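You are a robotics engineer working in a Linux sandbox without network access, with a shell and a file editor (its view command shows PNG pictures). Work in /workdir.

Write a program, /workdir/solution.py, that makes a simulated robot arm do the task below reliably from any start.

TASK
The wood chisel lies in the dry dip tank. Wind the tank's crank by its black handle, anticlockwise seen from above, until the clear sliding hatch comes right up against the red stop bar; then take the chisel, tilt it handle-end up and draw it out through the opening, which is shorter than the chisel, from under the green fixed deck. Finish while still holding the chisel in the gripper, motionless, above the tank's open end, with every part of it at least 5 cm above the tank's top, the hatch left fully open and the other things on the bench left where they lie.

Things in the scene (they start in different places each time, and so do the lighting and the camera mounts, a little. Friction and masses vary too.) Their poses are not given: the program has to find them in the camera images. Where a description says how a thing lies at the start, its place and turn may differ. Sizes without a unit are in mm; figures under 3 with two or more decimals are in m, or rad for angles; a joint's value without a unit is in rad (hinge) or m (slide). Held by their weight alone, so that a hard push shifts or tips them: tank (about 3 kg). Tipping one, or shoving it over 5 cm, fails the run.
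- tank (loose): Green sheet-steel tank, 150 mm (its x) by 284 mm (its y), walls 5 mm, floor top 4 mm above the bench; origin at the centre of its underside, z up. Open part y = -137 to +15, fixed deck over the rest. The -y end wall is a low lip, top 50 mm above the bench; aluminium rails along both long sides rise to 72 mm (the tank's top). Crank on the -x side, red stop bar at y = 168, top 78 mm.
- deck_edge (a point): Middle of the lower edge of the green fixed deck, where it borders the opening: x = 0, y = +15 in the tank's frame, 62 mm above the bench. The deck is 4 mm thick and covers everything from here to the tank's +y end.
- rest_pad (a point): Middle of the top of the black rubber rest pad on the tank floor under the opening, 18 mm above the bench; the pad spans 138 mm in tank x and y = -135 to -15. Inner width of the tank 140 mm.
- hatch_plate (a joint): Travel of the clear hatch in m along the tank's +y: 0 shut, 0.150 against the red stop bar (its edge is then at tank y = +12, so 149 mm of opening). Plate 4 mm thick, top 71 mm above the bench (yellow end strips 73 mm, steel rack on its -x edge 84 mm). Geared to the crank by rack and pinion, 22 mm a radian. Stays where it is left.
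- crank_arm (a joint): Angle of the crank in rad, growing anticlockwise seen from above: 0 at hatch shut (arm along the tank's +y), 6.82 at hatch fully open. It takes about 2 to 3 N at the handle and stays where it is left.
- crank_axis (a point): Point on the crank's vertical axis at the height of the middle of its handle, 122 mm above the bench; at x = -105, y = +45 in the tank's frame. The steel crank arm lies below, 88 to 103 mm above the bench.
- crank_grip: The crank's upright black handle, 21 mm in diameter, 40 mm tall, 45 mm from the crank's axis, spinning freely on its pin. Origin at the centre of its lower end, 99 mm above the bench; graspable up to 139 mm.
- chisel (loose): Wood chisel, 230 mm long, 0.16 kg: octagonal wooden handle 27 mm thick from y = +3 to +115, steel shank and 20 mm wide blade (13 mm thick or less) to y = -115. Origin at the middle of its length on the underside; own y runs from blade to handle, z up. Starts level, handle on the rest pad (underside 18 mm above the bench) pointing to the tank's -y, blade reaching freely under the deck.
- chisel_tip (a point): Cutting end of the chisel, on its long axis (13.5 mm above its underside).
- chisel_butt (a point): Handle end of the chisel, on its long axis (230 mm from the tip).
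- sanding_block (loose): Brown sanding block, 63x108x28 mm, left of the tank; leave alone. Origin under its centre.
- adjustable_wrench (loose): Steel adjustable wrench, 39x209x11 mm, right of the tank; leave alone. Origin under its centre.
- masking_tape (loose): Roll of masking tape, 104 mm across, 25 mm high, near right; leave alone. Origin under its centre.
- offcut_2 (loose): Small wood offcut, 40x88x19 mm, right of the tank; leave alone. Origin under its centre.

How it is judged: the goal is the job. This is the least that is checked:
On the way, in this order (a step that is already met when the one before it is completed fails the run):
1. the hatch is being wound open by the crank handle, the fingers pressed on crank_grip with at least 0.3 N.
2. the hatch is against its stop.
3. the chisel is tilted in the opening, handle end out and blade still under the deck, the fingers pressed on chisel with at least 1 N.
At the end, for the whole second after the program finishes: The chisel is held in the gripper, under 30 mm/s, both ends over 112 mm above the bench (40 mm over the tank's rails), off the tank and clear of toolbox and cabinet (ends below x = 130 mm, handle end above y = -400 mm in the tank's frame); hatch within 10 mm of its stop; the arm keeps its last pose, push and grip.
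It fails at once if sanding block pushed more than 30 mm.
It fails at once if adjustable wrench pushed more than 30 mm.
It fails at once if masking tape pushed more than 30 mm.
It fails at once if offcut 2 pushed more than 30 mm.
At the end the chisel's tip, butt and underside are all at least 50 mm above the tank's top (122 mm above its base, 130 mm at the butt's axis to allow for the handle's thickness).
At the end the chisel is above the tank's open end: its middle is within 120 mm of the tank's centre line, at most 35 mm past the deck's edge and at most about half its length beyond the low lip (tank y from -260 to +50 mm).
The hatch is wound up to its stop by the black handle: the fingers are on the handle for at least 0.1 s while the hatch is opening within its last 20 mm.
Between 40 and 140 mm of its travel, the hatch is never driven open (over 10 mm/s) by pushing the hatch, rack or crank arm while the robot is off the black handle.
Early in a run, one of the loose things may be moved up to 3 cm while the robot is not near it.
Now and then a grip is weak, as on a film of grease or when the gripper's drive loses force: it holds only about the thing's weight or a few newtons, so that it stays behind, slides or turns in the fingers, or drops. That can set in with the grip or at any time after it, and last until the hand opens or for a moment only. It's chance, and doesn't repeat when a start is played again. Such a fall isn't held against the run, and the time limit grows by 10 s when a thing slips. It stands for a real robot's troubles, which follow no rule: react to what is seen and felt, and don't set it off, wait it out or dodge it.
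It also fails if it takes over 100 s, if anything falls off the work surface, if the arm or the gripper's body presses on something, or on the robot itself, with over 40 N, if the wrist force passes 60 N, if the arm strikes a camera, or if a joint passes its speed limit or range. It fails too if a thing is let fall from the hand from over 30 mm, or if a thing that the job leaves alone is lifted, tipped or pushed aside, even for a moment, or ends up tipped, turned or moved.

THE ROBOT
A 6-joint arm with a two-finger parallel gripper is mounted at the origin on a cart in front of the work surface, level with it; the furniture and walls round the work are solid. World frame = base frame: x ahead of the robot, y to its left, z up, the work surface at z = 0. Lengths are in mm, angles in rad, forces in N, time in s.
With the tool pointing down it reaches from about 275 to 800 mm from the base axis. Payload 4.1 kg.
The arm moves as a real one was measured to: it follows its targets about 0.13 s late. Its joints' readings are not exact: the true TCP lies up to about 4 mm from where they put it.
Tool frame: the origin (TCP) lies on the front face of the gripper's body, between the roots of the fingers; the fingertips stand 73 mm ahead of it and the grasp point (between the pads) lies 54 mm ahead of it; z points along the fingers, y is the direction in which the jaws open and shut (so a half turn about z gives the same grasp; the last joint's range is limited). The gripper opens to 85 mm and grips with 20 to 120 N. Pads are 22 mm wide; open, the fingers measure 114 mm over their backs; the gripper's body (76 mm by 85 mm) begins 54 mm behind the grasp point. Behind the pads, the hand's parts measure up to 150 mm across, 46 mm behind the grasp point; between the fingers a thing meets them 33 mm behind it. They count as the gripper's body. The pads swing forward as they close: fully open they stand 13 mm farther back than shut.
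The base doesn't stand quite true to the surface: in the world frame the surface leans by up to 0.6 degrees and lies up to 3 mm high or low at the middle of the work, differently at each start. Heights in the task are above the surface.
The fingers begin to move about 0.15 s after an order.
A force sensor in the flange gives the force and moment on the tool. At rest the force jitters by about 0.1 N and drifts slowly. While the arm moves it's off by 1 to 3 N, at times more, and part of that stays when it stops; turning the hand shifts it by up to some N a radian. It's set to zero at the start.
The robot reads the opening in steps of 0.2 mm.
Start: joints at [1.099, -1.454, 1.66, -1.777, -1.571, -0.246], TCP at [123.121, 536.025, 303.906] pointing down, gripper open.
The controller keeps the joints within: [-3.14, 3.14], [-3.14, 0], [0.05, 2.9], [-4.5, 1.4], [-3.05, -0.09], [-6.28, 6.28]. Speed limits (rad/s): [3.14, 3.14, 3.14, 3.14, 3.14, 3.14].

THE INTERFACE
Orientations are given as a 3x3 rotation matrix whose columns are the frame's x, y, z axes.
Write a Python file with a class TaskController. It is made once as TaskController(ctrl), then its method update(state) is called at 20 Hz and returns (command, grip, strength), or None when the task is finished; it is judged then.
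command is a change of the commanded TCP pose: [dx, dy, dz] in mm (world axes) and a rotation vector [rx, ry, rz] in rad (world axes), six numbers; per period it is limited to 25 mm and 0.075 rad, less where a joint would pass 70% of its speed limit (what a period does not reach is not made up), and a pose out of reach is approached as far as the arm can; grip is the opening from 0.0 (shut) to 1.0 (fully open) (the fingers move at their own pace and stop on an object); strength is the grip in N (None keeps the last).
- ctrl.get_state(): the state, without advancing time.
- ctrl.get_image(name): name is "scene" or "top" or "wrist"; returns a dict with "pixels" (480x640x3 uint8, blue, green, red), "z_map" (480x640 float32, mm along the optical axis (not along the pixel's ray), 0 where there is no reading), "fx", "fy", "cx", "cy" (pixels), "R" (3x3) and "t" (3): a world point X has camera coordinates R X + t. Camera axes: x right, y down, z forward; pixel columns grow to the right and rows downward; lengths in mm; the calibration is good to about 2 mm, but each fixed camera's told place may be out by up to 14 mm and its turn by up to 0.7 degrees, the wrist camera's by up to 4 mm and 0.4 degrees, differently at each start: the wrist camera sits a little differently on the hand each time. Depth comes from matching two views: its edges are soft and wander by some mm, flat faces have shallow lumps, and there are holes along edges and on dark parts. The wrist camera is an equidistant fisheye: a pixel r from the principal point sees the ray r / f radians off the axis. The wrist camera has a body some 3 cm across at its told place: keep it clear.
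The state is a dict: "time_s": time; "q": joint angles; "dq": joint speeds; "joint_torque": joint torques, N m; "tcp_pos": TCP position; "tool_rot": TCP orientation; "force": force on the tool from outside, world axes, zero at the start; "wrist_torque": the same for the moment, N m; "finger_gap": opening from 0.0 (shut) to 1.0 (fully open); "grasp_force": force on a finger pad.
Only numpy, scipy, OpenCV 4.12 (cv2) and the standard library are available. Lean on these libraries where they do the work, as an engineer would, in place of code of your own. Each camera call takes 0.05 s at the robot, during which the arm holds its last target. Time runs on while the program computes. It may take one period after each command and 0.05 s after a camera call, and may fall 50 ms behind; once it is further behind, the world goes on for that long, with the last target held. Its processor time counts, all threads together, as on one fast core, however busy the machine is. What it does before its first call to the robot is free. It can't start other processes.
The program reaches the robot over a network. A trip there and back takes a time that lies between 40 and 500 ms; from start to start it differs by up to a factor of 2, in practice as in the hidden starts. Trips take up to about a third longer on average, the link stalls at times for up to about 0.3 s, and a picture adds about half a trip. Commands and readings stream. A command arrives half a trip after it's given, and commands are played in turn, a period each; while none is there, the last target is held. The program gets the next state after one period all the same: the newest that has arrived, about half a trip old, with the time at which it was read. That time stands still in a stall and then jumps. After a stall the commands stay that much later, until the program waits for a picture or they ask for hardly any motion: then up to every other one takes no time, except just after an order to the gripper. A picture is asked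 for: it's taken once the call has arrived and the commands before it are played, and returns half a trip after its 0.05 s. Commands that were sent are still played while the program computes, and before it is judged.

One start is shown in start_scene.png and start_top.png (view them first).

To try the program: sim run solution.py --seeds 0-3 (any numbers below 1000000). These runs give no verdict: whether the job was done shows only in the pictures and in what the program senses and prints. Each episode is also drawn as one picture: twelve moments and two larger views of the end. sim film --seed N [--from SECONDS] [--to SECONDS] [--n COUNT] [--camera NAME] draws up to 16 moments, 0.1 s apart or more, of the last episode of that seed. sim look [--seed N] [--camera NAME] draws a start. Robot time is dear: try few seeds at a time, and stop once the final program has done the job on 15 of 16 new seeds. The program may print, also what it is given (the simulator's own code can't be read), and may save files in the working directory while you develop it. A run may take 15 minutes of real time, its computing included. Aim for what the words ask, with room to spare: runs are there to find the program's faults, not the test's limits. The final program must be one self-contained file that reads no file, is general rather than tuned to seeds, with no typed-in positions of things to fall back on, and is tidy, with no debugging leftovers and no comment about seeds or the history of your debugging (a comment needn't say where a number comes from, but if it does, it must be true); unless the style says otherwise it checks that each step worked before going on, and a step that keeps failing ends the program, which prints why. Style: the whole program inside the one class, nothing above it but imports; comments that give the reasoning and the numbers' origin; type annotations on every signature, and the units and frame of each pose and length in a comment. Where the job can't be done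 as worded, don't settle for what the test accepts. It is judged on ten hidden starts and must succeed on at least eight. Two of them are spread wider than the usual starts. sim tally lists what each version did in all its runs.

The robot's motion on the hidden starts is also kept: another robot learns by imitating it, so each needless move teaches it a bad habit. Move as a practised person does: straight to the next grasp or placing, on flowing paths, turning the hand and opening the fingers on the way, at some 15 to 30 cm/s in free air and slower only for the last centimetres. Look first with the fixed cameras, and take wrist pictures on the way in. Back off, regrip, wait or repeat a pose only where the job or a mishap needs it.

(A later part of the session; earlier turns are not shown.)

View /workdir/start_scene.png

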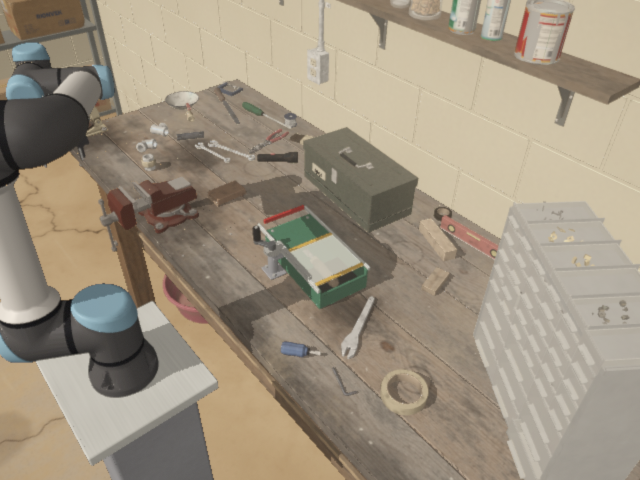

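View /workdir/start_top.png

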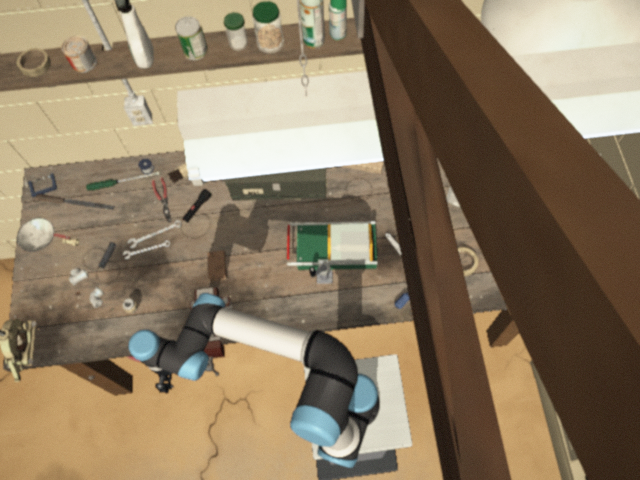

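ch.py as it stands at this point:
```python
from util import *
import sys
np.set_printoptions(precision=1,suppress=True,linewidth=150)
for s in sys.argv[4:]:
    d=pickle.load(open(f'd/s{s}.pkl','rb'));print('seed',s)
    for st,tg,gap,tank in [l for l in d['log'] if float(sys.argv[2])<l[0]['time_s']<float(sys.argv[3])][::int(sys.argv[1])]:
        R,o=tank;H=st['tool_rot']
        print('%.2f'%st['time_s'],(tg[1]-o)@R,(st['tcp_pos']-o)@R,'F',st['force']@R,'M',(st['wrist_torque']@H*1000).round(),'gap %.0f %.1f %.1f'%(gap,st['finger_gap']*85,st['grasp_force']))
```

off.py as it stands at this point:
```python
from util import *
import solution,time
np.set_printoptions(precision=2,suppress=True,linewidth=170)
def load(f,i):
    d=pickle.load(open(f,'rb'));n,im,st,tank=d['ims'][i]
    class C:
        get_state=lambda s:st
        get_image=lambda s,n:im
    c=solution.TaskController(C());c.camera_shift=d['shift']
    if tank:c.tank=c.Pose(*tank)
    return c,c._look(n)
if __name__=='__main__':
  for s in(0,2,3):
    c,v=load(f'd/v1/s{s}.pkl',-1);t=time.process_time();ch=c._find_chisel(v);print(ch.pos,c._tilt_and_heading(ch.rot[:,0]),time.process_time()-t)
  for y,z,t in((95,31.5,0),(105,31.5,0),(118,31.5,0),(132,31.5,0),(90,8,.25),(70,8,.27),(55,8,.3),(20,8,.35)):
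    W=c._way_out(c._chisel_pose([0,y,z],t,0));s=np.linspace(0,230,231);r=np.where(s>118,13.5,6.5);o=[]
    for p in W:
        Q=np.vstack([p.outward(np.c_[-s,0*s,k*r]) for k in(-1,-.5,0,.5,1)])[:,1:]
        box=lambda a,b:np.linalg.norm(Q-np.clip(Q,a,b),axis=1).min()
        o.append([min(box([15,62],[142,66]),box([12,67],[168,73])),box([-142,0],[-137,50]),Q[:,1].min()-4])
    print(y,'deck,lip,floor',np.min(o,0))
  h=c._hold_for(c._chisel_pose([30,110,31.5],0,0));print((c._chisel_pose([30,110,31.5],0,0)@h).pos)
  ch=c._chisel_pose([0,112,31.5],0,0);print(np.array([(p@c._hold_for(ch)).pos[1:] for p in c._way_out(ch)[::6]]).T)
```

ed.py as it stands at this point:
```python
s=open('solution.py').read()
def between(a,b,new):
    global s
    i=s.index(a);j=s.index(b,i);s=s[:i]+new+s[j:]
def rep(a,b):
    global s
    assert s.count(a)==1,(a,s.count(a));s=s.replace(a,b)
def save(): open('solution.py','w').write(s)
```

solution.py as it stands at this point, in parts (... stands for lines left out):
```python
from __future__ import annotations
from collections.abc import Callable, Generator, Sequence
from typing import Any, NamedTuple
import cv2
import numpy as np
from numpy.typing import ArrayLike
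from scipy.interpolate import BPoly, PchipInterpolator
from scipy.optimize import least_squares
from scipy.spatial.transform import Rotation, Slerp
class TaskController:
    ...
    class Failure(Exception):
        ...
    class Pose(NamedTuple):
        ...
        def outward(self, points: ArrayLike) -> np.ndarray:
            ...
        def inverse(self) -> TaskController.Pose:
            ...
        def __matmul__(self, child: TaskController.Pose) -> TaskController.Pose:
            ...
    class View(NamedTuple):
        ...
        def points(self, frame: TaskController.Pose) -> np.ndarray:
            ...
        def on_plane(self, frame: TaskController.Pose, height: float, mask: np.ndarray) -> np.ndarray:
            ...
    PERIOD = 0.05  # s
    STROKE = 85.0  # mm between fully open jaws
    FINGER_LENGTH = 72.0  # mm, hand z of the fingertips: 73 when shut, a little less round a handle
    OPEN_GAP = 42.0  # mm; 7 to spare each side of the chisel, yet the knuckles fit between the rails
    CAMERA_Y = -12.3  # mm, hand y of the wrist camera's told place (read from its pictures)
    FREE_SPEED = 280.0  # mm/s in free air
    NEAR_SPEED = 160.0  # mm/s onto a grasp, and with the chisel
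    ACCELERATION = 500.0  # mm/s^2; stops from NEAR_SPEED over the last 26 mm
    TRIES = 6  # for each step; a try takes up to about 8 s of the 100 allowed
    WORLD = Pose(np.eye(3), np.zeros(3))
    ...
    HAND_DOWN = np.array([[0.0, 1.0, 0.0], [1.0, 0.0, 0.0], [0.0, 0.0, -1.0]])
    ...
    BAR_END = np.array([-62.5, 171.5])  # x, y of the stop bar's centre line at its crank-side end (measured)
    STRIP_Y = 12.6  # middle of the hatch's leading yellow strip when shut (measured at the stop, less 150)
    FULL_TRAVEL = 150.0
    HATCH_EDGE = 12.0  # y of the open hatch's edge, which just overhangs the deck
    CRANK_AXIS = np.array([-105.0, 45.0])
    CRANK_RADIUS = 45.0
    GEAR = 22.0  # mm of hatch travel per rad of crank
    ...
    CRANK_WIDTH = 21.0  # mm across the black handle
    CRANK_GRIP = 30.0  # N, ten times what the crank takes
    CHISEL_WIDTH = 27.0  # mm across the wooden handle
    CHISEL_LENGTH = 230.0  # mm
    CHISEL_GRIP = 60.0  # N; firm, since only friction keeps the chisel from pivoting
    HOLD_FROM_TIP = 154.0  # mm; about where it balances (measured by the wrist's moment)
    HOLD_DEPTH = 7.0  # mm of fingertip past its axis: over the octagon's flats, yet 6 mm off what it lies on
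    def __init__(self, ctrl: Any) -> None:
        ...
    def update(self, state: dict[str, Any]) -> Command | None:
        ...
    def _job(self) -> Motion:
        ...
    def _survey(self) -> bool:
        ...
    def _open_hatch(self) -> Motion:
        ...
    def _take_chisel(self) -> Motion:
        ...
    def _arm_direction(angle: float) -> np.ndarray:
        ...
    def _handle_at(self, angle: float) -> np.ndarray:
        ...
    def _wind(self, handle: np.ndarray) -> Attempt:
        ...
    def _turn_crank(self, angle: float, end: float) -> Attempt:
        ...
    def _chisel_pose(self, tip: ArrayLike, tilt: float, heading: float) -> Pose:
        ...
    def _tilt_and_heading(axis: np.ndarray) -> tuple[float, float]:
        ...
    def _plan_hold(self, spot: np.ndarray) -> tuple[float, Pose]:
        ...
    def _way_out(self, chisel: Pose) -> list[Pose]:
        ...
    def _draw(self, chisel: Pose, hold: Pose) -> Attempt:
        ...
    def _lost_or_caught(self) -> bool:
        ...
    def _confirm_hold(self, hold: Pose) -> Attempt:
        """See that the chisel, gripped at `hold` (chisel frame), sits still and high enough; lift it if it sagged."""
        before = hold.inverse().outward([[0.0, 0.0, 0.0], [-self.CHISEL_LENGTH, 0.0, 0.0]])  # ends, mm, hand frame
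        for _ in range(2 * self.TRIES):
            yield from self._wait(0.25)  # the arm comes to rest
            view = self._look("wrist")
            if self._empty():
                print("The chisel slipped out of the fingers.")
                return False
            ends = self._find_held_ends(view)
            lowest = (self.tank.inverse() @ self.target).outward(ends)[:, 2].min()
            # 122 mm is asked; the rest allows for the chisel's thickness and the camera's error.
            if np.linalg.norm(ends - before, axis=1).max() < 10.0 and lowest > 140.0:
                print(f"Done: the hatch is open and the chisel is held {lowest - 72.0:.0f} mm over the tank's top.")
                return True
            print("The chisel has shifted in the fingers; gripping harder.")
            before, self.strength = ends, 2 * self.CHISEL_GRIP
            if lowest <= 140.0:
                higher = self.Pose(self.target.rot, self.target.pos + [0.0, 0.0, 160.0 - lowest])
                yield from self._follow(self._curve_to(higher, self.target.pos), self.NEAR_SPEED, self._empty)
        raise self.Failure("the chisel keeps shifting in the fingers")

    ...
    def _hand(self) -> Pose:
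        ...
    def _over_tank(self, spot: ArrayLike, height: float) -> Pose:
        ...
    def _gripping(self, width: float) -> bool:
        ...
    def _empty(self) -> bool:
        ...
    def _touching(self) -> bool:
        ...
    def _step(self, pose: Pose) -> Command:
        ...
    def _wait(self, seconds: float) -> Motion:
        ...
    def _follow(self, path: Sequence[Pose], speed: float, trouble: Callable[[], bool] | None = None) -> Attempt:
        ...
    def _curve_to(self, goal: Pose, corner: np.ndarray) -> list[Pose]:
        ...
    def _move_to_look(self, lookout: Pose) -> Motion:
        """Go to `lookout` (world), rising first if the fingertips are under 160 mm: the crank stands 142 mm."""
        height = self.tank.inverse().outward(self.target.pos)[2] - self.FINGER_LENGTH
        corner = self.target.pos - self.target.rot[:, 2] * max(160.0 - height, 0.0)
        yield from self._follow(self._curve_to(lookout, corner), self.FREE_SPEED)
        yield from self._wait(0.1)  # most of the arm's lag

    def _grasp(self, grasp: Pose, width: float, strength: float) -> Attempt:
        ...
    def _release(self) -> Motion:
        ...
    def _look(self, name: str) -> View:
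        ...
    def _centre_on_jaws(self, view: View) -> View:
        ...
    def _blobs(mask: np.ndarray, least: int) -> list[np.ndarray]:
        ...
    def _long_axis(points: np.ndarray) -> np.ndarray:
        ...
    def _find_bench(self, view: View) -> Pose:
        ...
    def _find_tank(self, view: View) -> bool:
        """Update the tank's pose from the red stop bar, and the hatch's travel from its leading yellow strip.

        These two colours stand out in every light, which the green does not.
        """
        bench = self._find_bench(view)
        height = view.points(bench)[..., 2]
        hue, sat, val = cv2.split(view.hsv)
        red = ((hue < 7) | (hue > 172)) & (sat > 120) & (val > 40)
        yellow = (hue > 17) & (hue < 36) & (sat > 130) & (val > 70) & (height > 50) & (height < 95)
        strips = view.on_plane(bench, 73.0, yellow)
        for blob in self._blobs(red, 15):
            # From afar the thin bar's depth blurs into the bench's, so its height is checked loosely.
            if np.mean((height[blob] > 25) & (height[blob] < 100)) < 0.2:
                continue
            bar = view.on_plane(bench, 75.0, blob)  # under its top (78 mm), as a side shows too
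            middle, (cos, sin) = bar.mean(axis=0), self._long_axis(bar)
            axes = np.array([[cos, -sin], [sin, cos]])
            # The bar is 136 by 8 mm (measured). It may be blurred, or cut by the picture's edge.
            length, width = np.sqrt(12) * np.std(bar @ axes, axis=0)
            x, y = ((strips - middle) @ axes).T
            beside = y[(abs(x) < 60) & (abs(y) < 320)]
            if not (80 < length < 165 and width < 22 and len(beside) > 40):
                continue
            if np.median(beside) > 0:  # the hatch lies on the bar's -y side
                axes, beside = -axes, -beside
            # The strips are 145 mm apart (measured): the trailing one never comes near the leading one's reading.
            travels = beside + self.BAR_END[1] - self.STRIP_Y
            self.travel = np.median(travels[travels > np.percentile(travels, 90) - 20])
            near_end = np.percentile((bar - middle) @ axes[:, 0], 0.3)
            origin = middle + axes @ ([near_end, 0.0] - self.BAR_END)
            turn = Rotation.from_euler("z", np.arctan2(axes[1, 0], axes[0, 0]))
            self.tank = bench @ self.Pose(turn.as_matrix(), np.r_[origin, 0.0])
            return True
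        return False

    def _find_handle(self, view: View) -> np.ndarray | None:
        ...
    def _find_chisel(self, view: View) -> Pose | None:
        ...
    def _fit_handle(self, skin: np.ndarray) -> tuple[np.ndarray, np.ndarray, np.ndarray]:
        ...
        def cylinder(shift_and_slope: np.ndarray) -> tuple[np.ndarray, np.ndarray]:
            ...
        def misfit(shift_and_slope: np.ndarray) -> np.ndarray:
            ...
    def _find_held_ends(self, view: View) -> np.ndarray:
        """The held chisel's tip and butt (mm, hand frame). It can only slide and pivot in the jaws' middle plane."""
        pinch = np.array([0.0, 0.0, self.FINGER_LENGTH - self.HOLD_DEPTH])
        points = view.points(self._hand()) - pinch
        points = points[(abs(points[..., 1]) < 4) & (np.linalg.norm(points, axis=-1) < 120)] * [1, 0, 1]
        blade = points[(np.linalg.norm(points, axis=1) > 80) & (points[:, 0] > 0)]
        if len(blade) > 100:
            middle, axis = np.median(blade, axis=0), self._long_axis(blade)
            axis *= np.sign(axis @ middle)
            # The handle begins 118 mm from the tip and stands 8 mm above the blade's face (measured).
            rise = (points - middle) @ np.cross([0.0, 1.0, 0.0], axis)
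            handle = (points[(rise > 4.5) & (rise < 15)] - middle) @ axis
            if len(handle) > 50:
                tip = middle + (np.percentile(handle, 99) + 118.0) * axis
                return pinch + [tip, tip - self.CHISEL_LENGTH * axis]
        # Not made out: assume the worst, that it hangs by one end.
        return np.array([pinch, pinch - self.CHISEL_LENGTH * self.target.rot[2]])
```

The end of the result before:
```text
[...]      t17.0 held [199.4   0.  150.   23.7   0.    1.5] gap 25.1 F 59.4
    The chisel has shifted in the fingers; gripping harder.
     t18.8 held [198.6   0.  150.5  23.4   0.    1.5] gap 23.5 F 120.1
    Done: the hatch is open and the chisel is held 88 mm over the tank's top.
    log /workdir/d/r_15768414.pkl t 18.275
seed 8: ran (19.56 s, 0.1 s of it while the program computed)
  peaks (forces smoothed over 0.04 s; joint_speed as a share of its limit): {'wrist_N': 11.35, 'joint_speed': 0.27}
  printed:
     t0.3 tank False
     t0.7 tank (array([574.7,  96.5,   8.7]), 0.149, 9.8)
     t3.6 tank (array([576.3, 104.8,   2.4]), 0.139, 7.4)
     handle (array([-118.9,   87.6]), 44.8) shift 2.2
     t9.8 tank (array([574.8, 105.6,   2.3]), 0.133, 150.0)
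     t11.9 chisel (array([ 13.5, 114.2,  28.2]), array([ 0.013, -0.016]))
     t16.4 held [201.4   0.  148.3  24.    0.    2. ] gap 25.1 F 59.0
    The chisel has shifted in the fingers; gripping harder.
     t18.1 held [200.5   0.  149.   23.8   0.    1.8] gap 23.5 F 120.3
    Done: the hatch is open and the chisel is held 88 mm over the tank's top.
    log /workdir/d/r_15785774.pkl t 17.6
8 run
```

```bash
cd /workdir; mkdir -p d/v4; cp d/s?.pkl d/v4; python3 ch.py 2 12.7 15 2; python3 ch.py 3 13 16 4; cat > v8.py <<'E'
from off import *
out=[]
for s in (5,8,1,7):
    c,v=load(f'd/s{s}.pkl',0);d=pickle.load(open(f'd/s{s}.pkl','rb'));im=d['ims'][0][1];R,o=d['ims'][-1][3]
    u=proj(im,o+[0,0,70],False).astype(int);sl=np.s_[u[1]-60:u[1]+60,u[0]-70:u[0]+70]
    cm=lambda a:cv2.applyColorMap(np.clip(a,0,255).astype(np.uint8),cv2.COLORMAP_TURBO)
    out.append(np.hstack([cv2.resize(I[sl],None,fx=3,fy=3,interpolation=0) for I in(im['pixels'],cm(v.hsv[...,0]*5.),cm(v.hsv[...,1]))]))
cv2.imwrite('a.png',np.vstack(out))
for s in range(9):
  d=pickle.load(open(f'd/s{s}.pkl','rb'))
  for i,(n,im,_,_) in enumerate(d['ims'][:3]):
    c,v=load(f'd/s{s}.pkl',i);P=v.points(c.Pose(*d['ims'][-1][3]));h,sa,va=cv2.split(v.hsv);reg=(abs(P[...,0])<80)&(abs(P[...,1])<200)&(P[...,2]>45)&(P[...,2]<100)
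    y=reg&(h>15)&(h<38)&(sa>80)&(va>70);r=reg&((h<9)|(h>170))&(sa>80)&(P[...,1]>140)
    print(s,n,'Y',y.sum(),[np.percentile(a[y],[10,50,90]).astype(int) for a in(h,sa)],'R',r.sum(),[np.percentile(a[r],[10,50,90]).astype(int) for a in((h.astype(int)+90)%180-90,sa)])
E
python3 v8.py
```

View /workdir/a.png

```text
seed 2
12.74 [  8.8 -40.6  95.5] [  8.7 -40.6  96.1] F [0.4 0.4 0.1] M [18. 11.  0.] gap 0 41.9 0.0
12.84 [  8.8 -40.6  95.5] [  8.8 -40.6  95.6] F [0.4 0.4 0.2] M [ 8.  5. -5.] gap 0 32.4 0.0
12.94 [  8.8 -40.5  95.8] [  8.9 -40.6  95.7] F [-1.8  0.6  4.7] M [503. 140.  -1.] gap 0 25.3 59.1
13.04 [  8.8 -39.7  97.7] [  8.9 -40.6  95.7] F [-1.7  0.7  4.6] M [540. 157.  14.] gap 0 25.3 59.1
13.14 [  8.8 -38.3 101.8] [  8.9 -40.6  95.7] F [-1.6  0.6  4.3] M [502. 145.   7.] gap 0 25.3 59.1
13.24 [  8.8 -37.  107.8] [  8.9 -40.6  95.5] F [ 0.1  0.4 -0.2] M [-55.  69.  -9.] gap 0 26.6 4.1
13.34 [  8.8 -37.3 114.5] [  8.8 -40.4  96.1] F [ 0.9 -0.  -0.5] M [-140.   19.   -2.] gap 0 26.6 3.5
13.44 [  8.8 -40.5 121.4] [  8.8 -39.6  98.2] F [ 0.9  0.3 -0.7] M [-179.   34.   -2.] gap 0 26.6 3.4
13.54 [  8.8 -46.  130. ] [  8.8 -38.4 102.3] F [ 0.6  0.6 -0.9] M [-183.  119.   -5.] gap 0 26.6 3.1
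13.64 [  8.8 -55.4 139.8] [  8.8 -37.4 108.1] F [ 1.   0.4 -0.1] M [-69. 237. -12.] gap 0 26.6 1.8
13.74 [  8.7 -66.3 151. ] [  8.9 -38.1 114.7] F [0.  0.3 3.9] M [ 76. 162. -15.] gap 0 17.3 3.5
13.84 [  8.7 -72.2 156.2] [  8.9 -41.2 121.9] F [ 0.2  0.3 -0.4] M [ 32. 445.  -3.] gap 42 1.5 0.0
13.94 [  8.7 -72.2 156.2] [  8.8 -47.1 130.3] F [ 0.4  1.5 -0.2] M [ 12. 554. -17.] gap 42 0.0 0.0
14.04 [  8.7 -71.1 158.3] [  8.8 -56.1 140.2] F [ 0.2  1.2 -0.3] M [ 17. 622. -20.] gap 42 0.0 0.0
14.13 [  8.7 -68.1 164.6] [  8.9 -65.4 149.7] F [0.9 0.2 1.4] M [  8. 497. -12.] gap 42 0.0 0.0
14.24 [  8.7 -63.2 175.2] [  8.8 -70.7 155. ] F [-0.   0.5  0.1] M [ 19. 616. -14.] gap 42 2.4 0.0
14.34 [  8.7 -56.8 190.3] [  8.7 -71.6 156.3] F [ 0.4  1.1 -0.7] M [ 15. 683. -10.] gap 42 17.1 0.0
14.44 [  8.3 -52.2 210.7] [  8.7 -70.5 159.1] F [ 0.2  0.3 -0.2] M [ 20. 690.  -3.] gap 42 32.0 0.0
14.54 [  6.8 -62.  233.6] [  8.7 -67.5 165.6] F [-0.6  0.1 -1.1] M [ 15. 659.  -9.] gap 42 41.9 0.0
14.62 [  4.8 -81.4 250.1] [  8.8 -63.5 174.1] F [ 0.2  0.6 -0.4] M [ 15. 628. -10.] gap 42 41.9 0.0
14.74 [  3.1 -98.6 261.9] [  8.8 -56.9 191.5] F [ 0.1  0.9 -0.2] M [  7. 614. -13.] gap 42 41.9 0.0
14.82 [   1.7 -112.3  270.8] [  8.5 -54.7 208. ] F [ 0.2  2.2 -0.6] M [ -1. 706.  -6.] gap 42 41.9 0.0
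14.94 [   0.8 -122.1  277. ] [  7.1 -65.1 232.5] F [-0.2  0.6  0.4] M [  9. 434.  -7.] gap 42 41.9 0.0
seed 4
13.03 [ -7.5 -38.9  95.7] [ -7.4 -38.9  95.9] F [-0.5 -0.1  4.5] M [377.  76.  10.] gap 0 25.3 58.9
13.17 [ -7.5 -38.   97.9] [ -7.4 -38.9  96. ] F [-1.1  0.4  4.6] M [385. 175.  12.] gap 0 25.3 58.9
13.32 [ -7.4 -35.9 104.7] [ -7.4 -38.9  95.9] F [ 0.7 -0.  -0. ] M [-105.    7.   -7.] gap 0 26.1 24.2
13.47 [ -7.4 -35.8 114.5] [ -7.6 -38.5  96.5] F [ 1.3 -0.5 -0.8] M [-121.   42.   -7.] gap 0 26.3 10.3
13.62 [ -7.6 -41.7 125.5] [ -7.5 -37.1 100.8] F [ 0.8  0.7 -1.9] M [-53. 233.   5.] gap 0 25.3 48.2
13.78 [ -8.  -54.8 139.8] [ -7.5 -35.7 109. ] F [ 0.3 -0.  -1.7] M [-32. 326.  -4.] gap 0 24.8 62.5
13.93 [ -8.6 -71.7 156.1] [ -7.6 -38.5 119. ] F [ 0.8  0.3 -1.4] M [-39. 528.  -5.] gap 0 24.8 62.5
14.07 [ -9.2 -91.6 168.5] [ -7.9 -47.4 131.6] F [ 1.9  1.5 -1.6] M [-42. 725.  -8.] gap 0 24.8 62.5
14.22 [  -9.6 -103.9  186.4] [ -8.3 -62.5 147.1] F [ 0.8  0.6 -0.8] M [-31. 840.  -3.] gap 0 24.8 62.5
14.38 [  -9.6 -103.9  209.9] [ -8.7 -80.7 161.4] F [ 0.6  0.3 -0.4] M [-45. 900.  -0.] gap 0 24.8 62.5
14.53 [  -9.6 -103.4  233.3] [ -9.5 -98.4 175.6] F [ 0.8 -1.2 -0.7] M [-40. 843.  -4.] gap 0 24.8 62.5
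14.68 [ -9.6 -96.  255.5] [  -9.5 -103.4  196.9] F [ 0.4  0.5 -1.2] M [-29. 947.  -3.] gap 0 24.8 62.5
14.82 [ -9.6 -84.3 274.1] [  -9.4 -103.7  220.3] F [ 0.8 -0.4 -1.1] M [-36. 945.  -3.] gap 0 24.8 62.5
14.97 [ -9.6 -76.6 283.9] [  -9.5 -100.1  243.2] F [ 0.9 -0.  -0.9] M [-43. 906.  -1.] gap 0 24.8 62.5
15.12 [ -9.6 -75.1 285.9] [ -9.4 -90.4 264. ] F [ 1.2  0.5 -0.9] M [-37. 942.   4.] gap 0 24.8 62.5
15.26 [ -9.6 -75.1 285.9] [ -9.4 -81.5 277.4] F [ 1.2  0.1 -0.1] M [-31. 969.   1.] gap 0 24.8 62.5
15.77 [ -9.6 -75.1 288.3] [ -9.6 -75.  285.7] F [ 0.6 -0.1 -0.7] M [-36. 961.  -7.] gap 0 24.8 62.5
15.93 [ -9.6 -75.1 301.3] [ -9.6 -75.  285.7] F [ 0.6 -0.1 -0.7] M [  2. 962.  -1.] gap 0 23.3 123.5
0 scene Y 349 [array([20, 22, 24]), array([ 92, 127, 136])] R 137 [array([3, 3, 5]), array([112, 136, 151])]
0 wrist Y 1640 [array([21, 23, 23]), array([153, 205, 214])] R 1392 [array([0, 2, 3]), array([196, 210, 228])]
0 wrist Y 4456 [array([22, 23, 23]), array([198, 205, 212])] R 2386 [array([0, 2, 3]), array([197, 207, 220])]
1 scene Y 383 [array([21, 22, 25]), array([ 88, 130, 142])] R 125 [array([1, 2, 6]), array([144, 180, 185])]
1 wrist Y 1993 [array([20, 24, 25]), array([130, 181, 191])] R 1369 [array([3, 4, 5]), array([175, 184, 191])]
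1 wrist Y 4600 [array([21, 24, 25]), array([171, 177, 182])] R 2369 [array([4, 5, 6]), array([166, 176, 182])]
2 scene Y 293 [array([20, 21, 23]), array([102, 145, 154])] R 74 [array([1, 2, 6]), array([106, 168, 185])]
2 wrist Y 1503 [array([20, 22, 22]), array([126, 208, 216])] R 1266 [array([1, 2, 3]), array([200, 211, 223])]
2 wrist Y 4442 [array([20, 22, 22]), array([202, 211, 222])] R 2332 [array([0, 2, 3]), array([203, 214, 228])]
3 scene Y 306 [array([20, 21, 22]), array([ 93, 140, 151])] R 85 [array([1, 2, 4]), array([145, 177, 183])]
3 wrist Y 1797 [array([21, 23, 23]), array([169, 200, 206])] R 1477 [array([1, 2, 3]), array([193, 201, 210])]
3 wrist Y 4378 [array([22, 23, 23]), array([193, 199, 205])] R 2376 [array([1, 2, 3]), array([194, 200, 208])]
4 scene Y 307 [array([23, 26, 27]), array([101, 131, 136])] R 111 [array([2, 3, 4]), array([145, 161, 167])]
4 wrist Y 1577 [array([21, 26, 28]), array([143, 186, 193])] R 1218 [array([2, 2, 3]), array([184, 196, 204])]
4 wrist Y 4232 [array([23, 28, 29]), array([177, 184, 192])] R 2401 [array([2, 3, 3]), array([180, 193, 199])]
5 scene Y 356 [array([25, 29, 30]), array([102, 126, 140])] R 162 [array([1, 2, 5]), array([126, 178, 188])]
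5 wrist Y 1783 [array([21, 30, 31]), array([152, 191, 205])] R 1382 [array([1, 2, 3]), array([200, 207, 217])]
5 wrist Y 4120 [array([24, 30, 31]), array([184, 189, 203])] R 2357 [array([1, 2, 3]), array([200, 206, 215])]
6 scene Y 279 [array([22, 25, 26]), array([ 96, 125, 134])] R 76 [array([2, 3, 7]), array([ 92, 145, 163])]
6 wrist Y 1715 [array([21, 27, 28]), array([162, 203, 216])] R 1239 [array([1, 2, 3]), array([202, 214, 228])]
6 wrist Y 4351 [array([24, 28, 30]), array([194, 201, 212])] R 2367 [array([0, 2, 3]), array([203, 214, 230])]
7 scene Y 270 [array([22, 24, 25]), array([ 99, 130, 138])] R 120 [array([2, 3, 6]), array([116, 152, 167])]
7 wrist Y 1421 [array([21, 25, 25]), array([151, 203, 212])] R 1409 [array([1, 2, 2]), array([200, 207, 215])]
7 wrist Y 4394 [array([23, 25, 26]), array([196, 201, 209])] R 2417 [array([1, 1, 2]), array([199, 206, 216])]
8 scene Y 226 [array([24, 28, 29]), array([ 97, 123, 129])] R 98 [array([3, 4, 6]), array([128, 155, 166])]
8 top Y 216 [array([30, 31, 34]), array([ 98, 146, 162])] R 29 [array([2, 3, 5]), array([146, 177, 188])]
8 wrist Y 1946 [array([19, 29, 30]), array([132, 195, 205])] R 1379 [array([1, 2, 3]), array([203, 210, 220])]
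```

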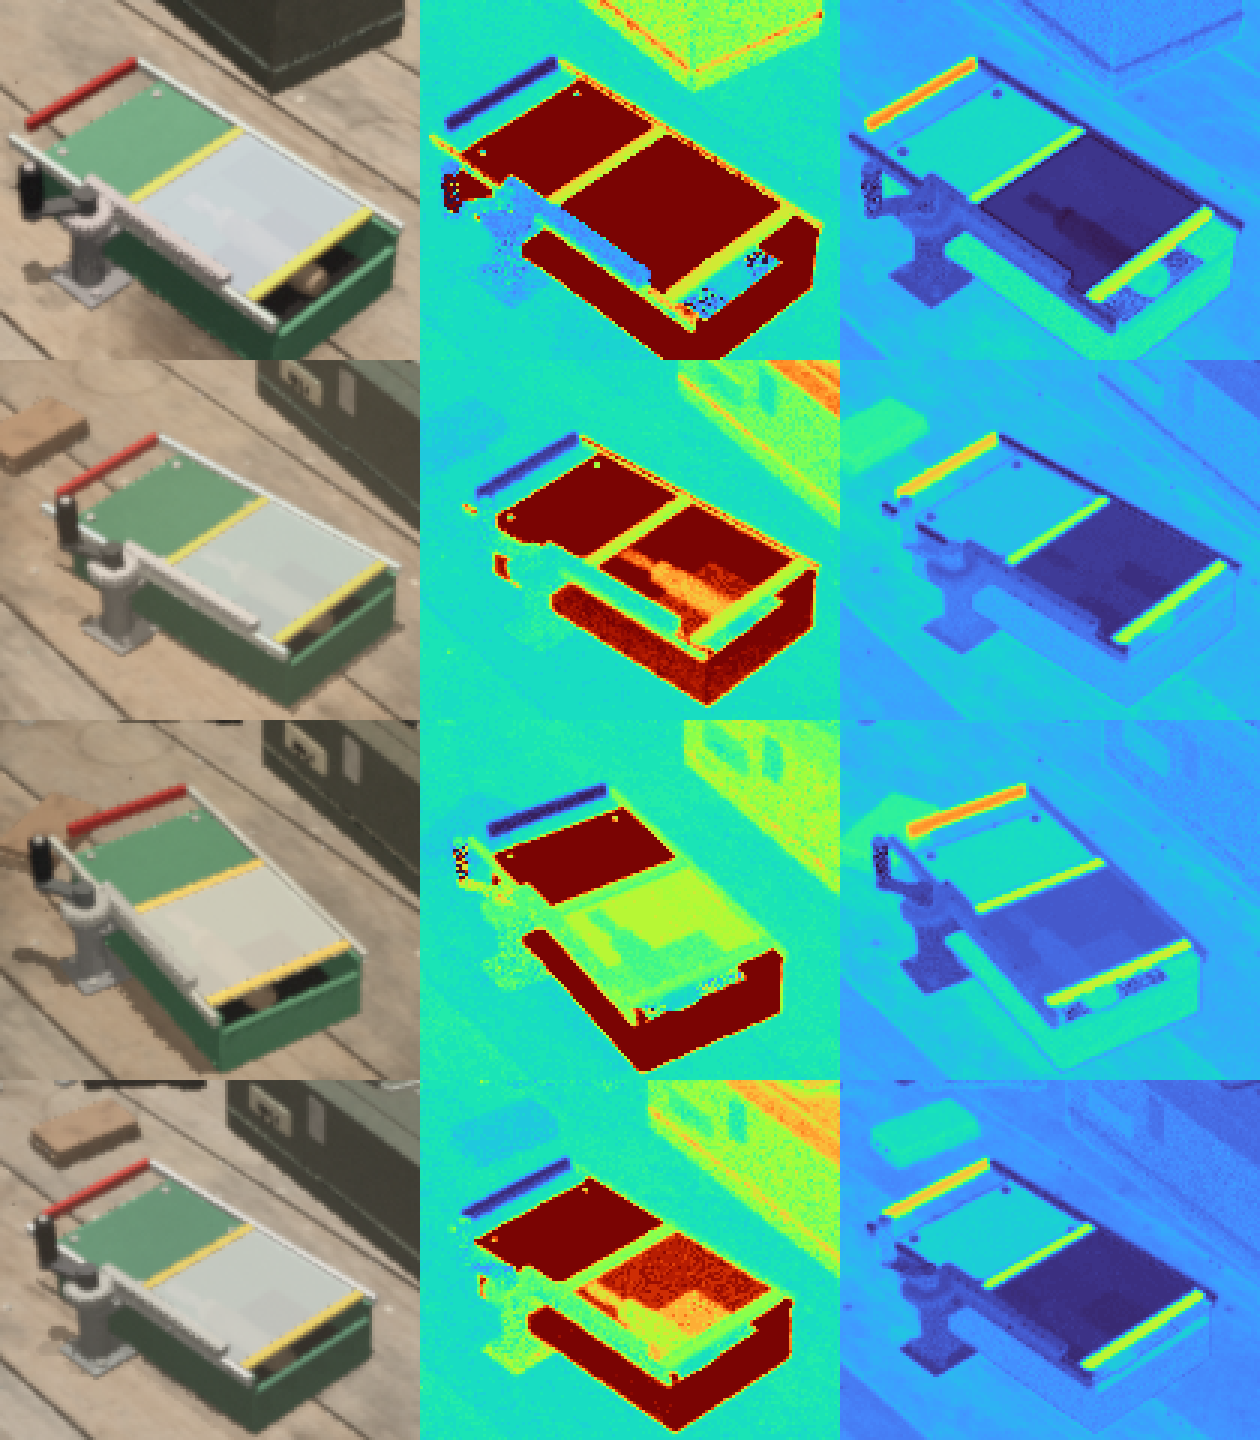

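```bash
cd /workdir; cat > e2.py <<'E'
import ed
from ed import *
between("        red = ((hue < 7)","        for blob in self._blobs(red",'''        # Red is where green falls under 0.6 of red; in the browns on the bench it stays above that.
        red = (sat * (1 - np.minimum(hue, 180 - hue) / 30) > 0.4 * 255) & (val > 40)
        yellow = (hue > 17) & (hue < 38) & (sat > 70) & (val > 60) & (height > 50) & (height < 95)
        strips, strip_sat = view.on_plane(bench, 73.0, yellow), sat[yellow]
''')
between("            beside = y[(abs(x) < 60)","            near_end =",'''            beside = (abs(x) < 60) & (abs(y) < 320)
            if not (80 < length < 165 and width < 22 and beside.sum() > 40):
                continue
            # The strips' saturation runs from 125 in the scene camera to 210 in the wrist's (measured).
            y = y[beside & (strip_sat > 0.7 * np.percentile(strip_sat[beside], 90))]
            if np.median(y) > 0:  # the hatch lies on the bar's -y side
                axes, y = -axes, -y
            leading = y[y > np.percentile(y, 90) - 20]  # the strip nearer to the bar
            self.travel = np.median(leading) + self.BAR_END[1] - self.STRIP_Y
''')
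rep('''        blade = points[(np.linalg.norm(points, axis=1) > 80) & (points[:, 0] > 0)]
''','''        points = points[(points[:, 2] > -30) | (points[:, 0] > 70)]  # not the gripper's own body
        blade = points[(np.linalg.norm(points, axis=1) > 80) & (points[:, 0] > 0)]
''')
between("        for _ in range(2 * self.TRIES):","            if lowest <= 140.0",'''        for check in range(2 * self.TRIES):
            yield from self._wait(0.25)  # the arm comes to rest
            ends = self._find_held_ends(self._look("wrist"))
            if self._empty():
                print("The chisel slipped out of the fingers.")
                return False
            lowest = (self.tank.inverse() @ self.target).outward(ends)[:, 2].min()
            moved = np.linalg.norm(ends - before, axis=1).max()
            # A firm grip with the chisel where it was taken will do. Otherwise two pictures must agree.
            steady = moved < 3.0 if check else moved < 12.0 and self._gripping(self.CHISEL_WIDTH)
            # 122 mm is asked; the rest allows for the chisel's thickness and the camera's error.
            if steady and lowest > 140.0:
                print(f"Done: the hatch is open and the chisel is held {lowest - 72.0:.0f} mm over the tank's top.")
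                return True
            print("The chisel is loose in the fingers; gripping harder.")
            before, self.strength = ends, 2 * self.CHISEL_GRIP
''')
rep("corner = self.target.pos - self.target.rot[:, 2] * max(160.0 - height, 0.0)","corner = self.target.pos + [0.0, 0.0, max(160.0 - height, 0.0)]")
save()
E
python3 e2.py; cat > reg.py <<'E'
from off import *
import sys
for f in sorted(glob.glob(sys.argv[1])):
    d=pickle.load(open(f,'rb'));o=[]
    k=[i for i,x in enumerate(d['ims']) if x[0]=='wrist'][0]
    for i in range(k+2):
        c,v=load(f,i);r=c._find_tank(v);o.append(str(r and c.tank.pos[:2].round(1))+(' %.3f %.1f'%(np.arctan2(c.tank.rot[1,0],c.tank.rot[0,0]),c.travel) if r else ''))
        if i==k: h=c._find_handle(v);o.append('r %.1f'%np.linalg.norm(h-c.CRANK_AXIS) if h is not None else 'nohandle')
    c,v=load(f,-1);print(f[-7:],' | '.join(o),c._find_held_ends(v)[:,::2].round(1).ravel())
E
python3 reg.py 'd/v4/*.pkl'
python3 - <<'E'
from off import *
for f in sorted(glob.glob('d/g_*')):
    d=pickle.load(open(f,'rb'))
    class C:
        get_state=lambda s:d['st']
        get_image=lambda s,n:d[n]
    c=solution.TaskController(C())
    print([c._find_tank(c._look(n)) and (c.tank.pos.round(),c.tank.rot[1,0].round(2),c.travel.round()) for n in('scene','top')])
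E
```

```text
/s0.pkl [525.7  53.2] -0.243 26.1 | [525.9  59.4] -0.241 25.0 | r 44.7 | [525.2  61.3] -0.236 150.1 [153.8  60.2 -76.1  67.6]
/s1.pkl [576.1 129.7] -0.094 15.6 | [570.8 132.4] -0.114 12.5 | r 45.0 | [572.  134.2] -0.122 149.9 [157.   61.1 -73.   62.4]
/s2.pkl [584.5  86.7] 0.209 14.0 | [593.  70.] 0.190 11.5 | r 44.6 | [591.9  70.7] 0.186 150.0 [194.4  47.4 -33.3  79.6]
/s3.pkl [553.9 102.7] 0.107 25.5 | [552.6 100.4] 0.079 24.2 | r 44.8 | [551.7 101.5] 0.078 150.0 [200.3  39.  -24.2  88.9]
/s4.pkl [577.4  17.2] 0.146 24.2 | [591.2  16.6] 0.138 23.1 | r 44.2 | [591.2  17.9] 0.136 150.1 [182.6  50.  -45.3  81.1]
/s5.pkl [ 586.  -109.7] 0.064 26.5 | [ 591.1 -102.7] 0.045 23.6 | r 44.2 | [ 590.3 -101.7] 0.039 150.0 [176.8  55.  -52.6  71.5]
/s6.pkl [638.9 102.9] -0.025 19.7 | [639.9  95.1] -0.041 17.4 | r 44.5 | [639.1  96.4] -0.044 150.0 [156.   60.9 -74.   61.8]
/s7.pkl [585.6 108.3] 0.057 8.0 | [585.4 107.7] 0.057 6.1 | r 44.5 | [584.7 108.9] 0.052 150.0 [156.7  61.4 -73.3  61.2]
/s8.pkl [594.3  95.8] 0.153 10.3 | [574.3  96.3] 0.147 9.2 | [576.4 104.8] 0.140 7.4 | r 44.9 | [574.8 105.6] 0.133 150.0 [156.1  59.1 -73.8  67.1]
[(array([554., 103.,  -9.]), np.float64(0.11), np.float64(25.0)), (array([553.,  86.,   1.]), np.float64(0.08), np.float64(25.0))]
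[(array([585.,  87.,   3.]), np.float64(0.21), np.float64(14.0)), (array([603.,  79.,  15.]), np.float64(0.19), np.float64(13.0))]
[(array([526.,  53.,  17.]), np.float64(-0.24), np.float64(26.0)), (array([533.,  56.,   9.]), np.float64(-0.25), np.float64(25.0))]
[(array([576., 130.,   5.]), np.float64(-0.09), np.float64(16.0)), (array([558., 156.,   4.]), np.float64(-0.1), np.float64(13.0))]
[(array([ 586., -110.,   -2.]), np.float64(0.06), np.float64(26.0)), (array([ 586., -111.,   -4.]), np.float64(0.04), np.float64(26.0))]
[(array([577.,  17.,   6.]), np.float64(0.15), np.float64(24.0)), (array([578.,  16., -10.]), np.float64(0.13), np.float64(24.0))]
```

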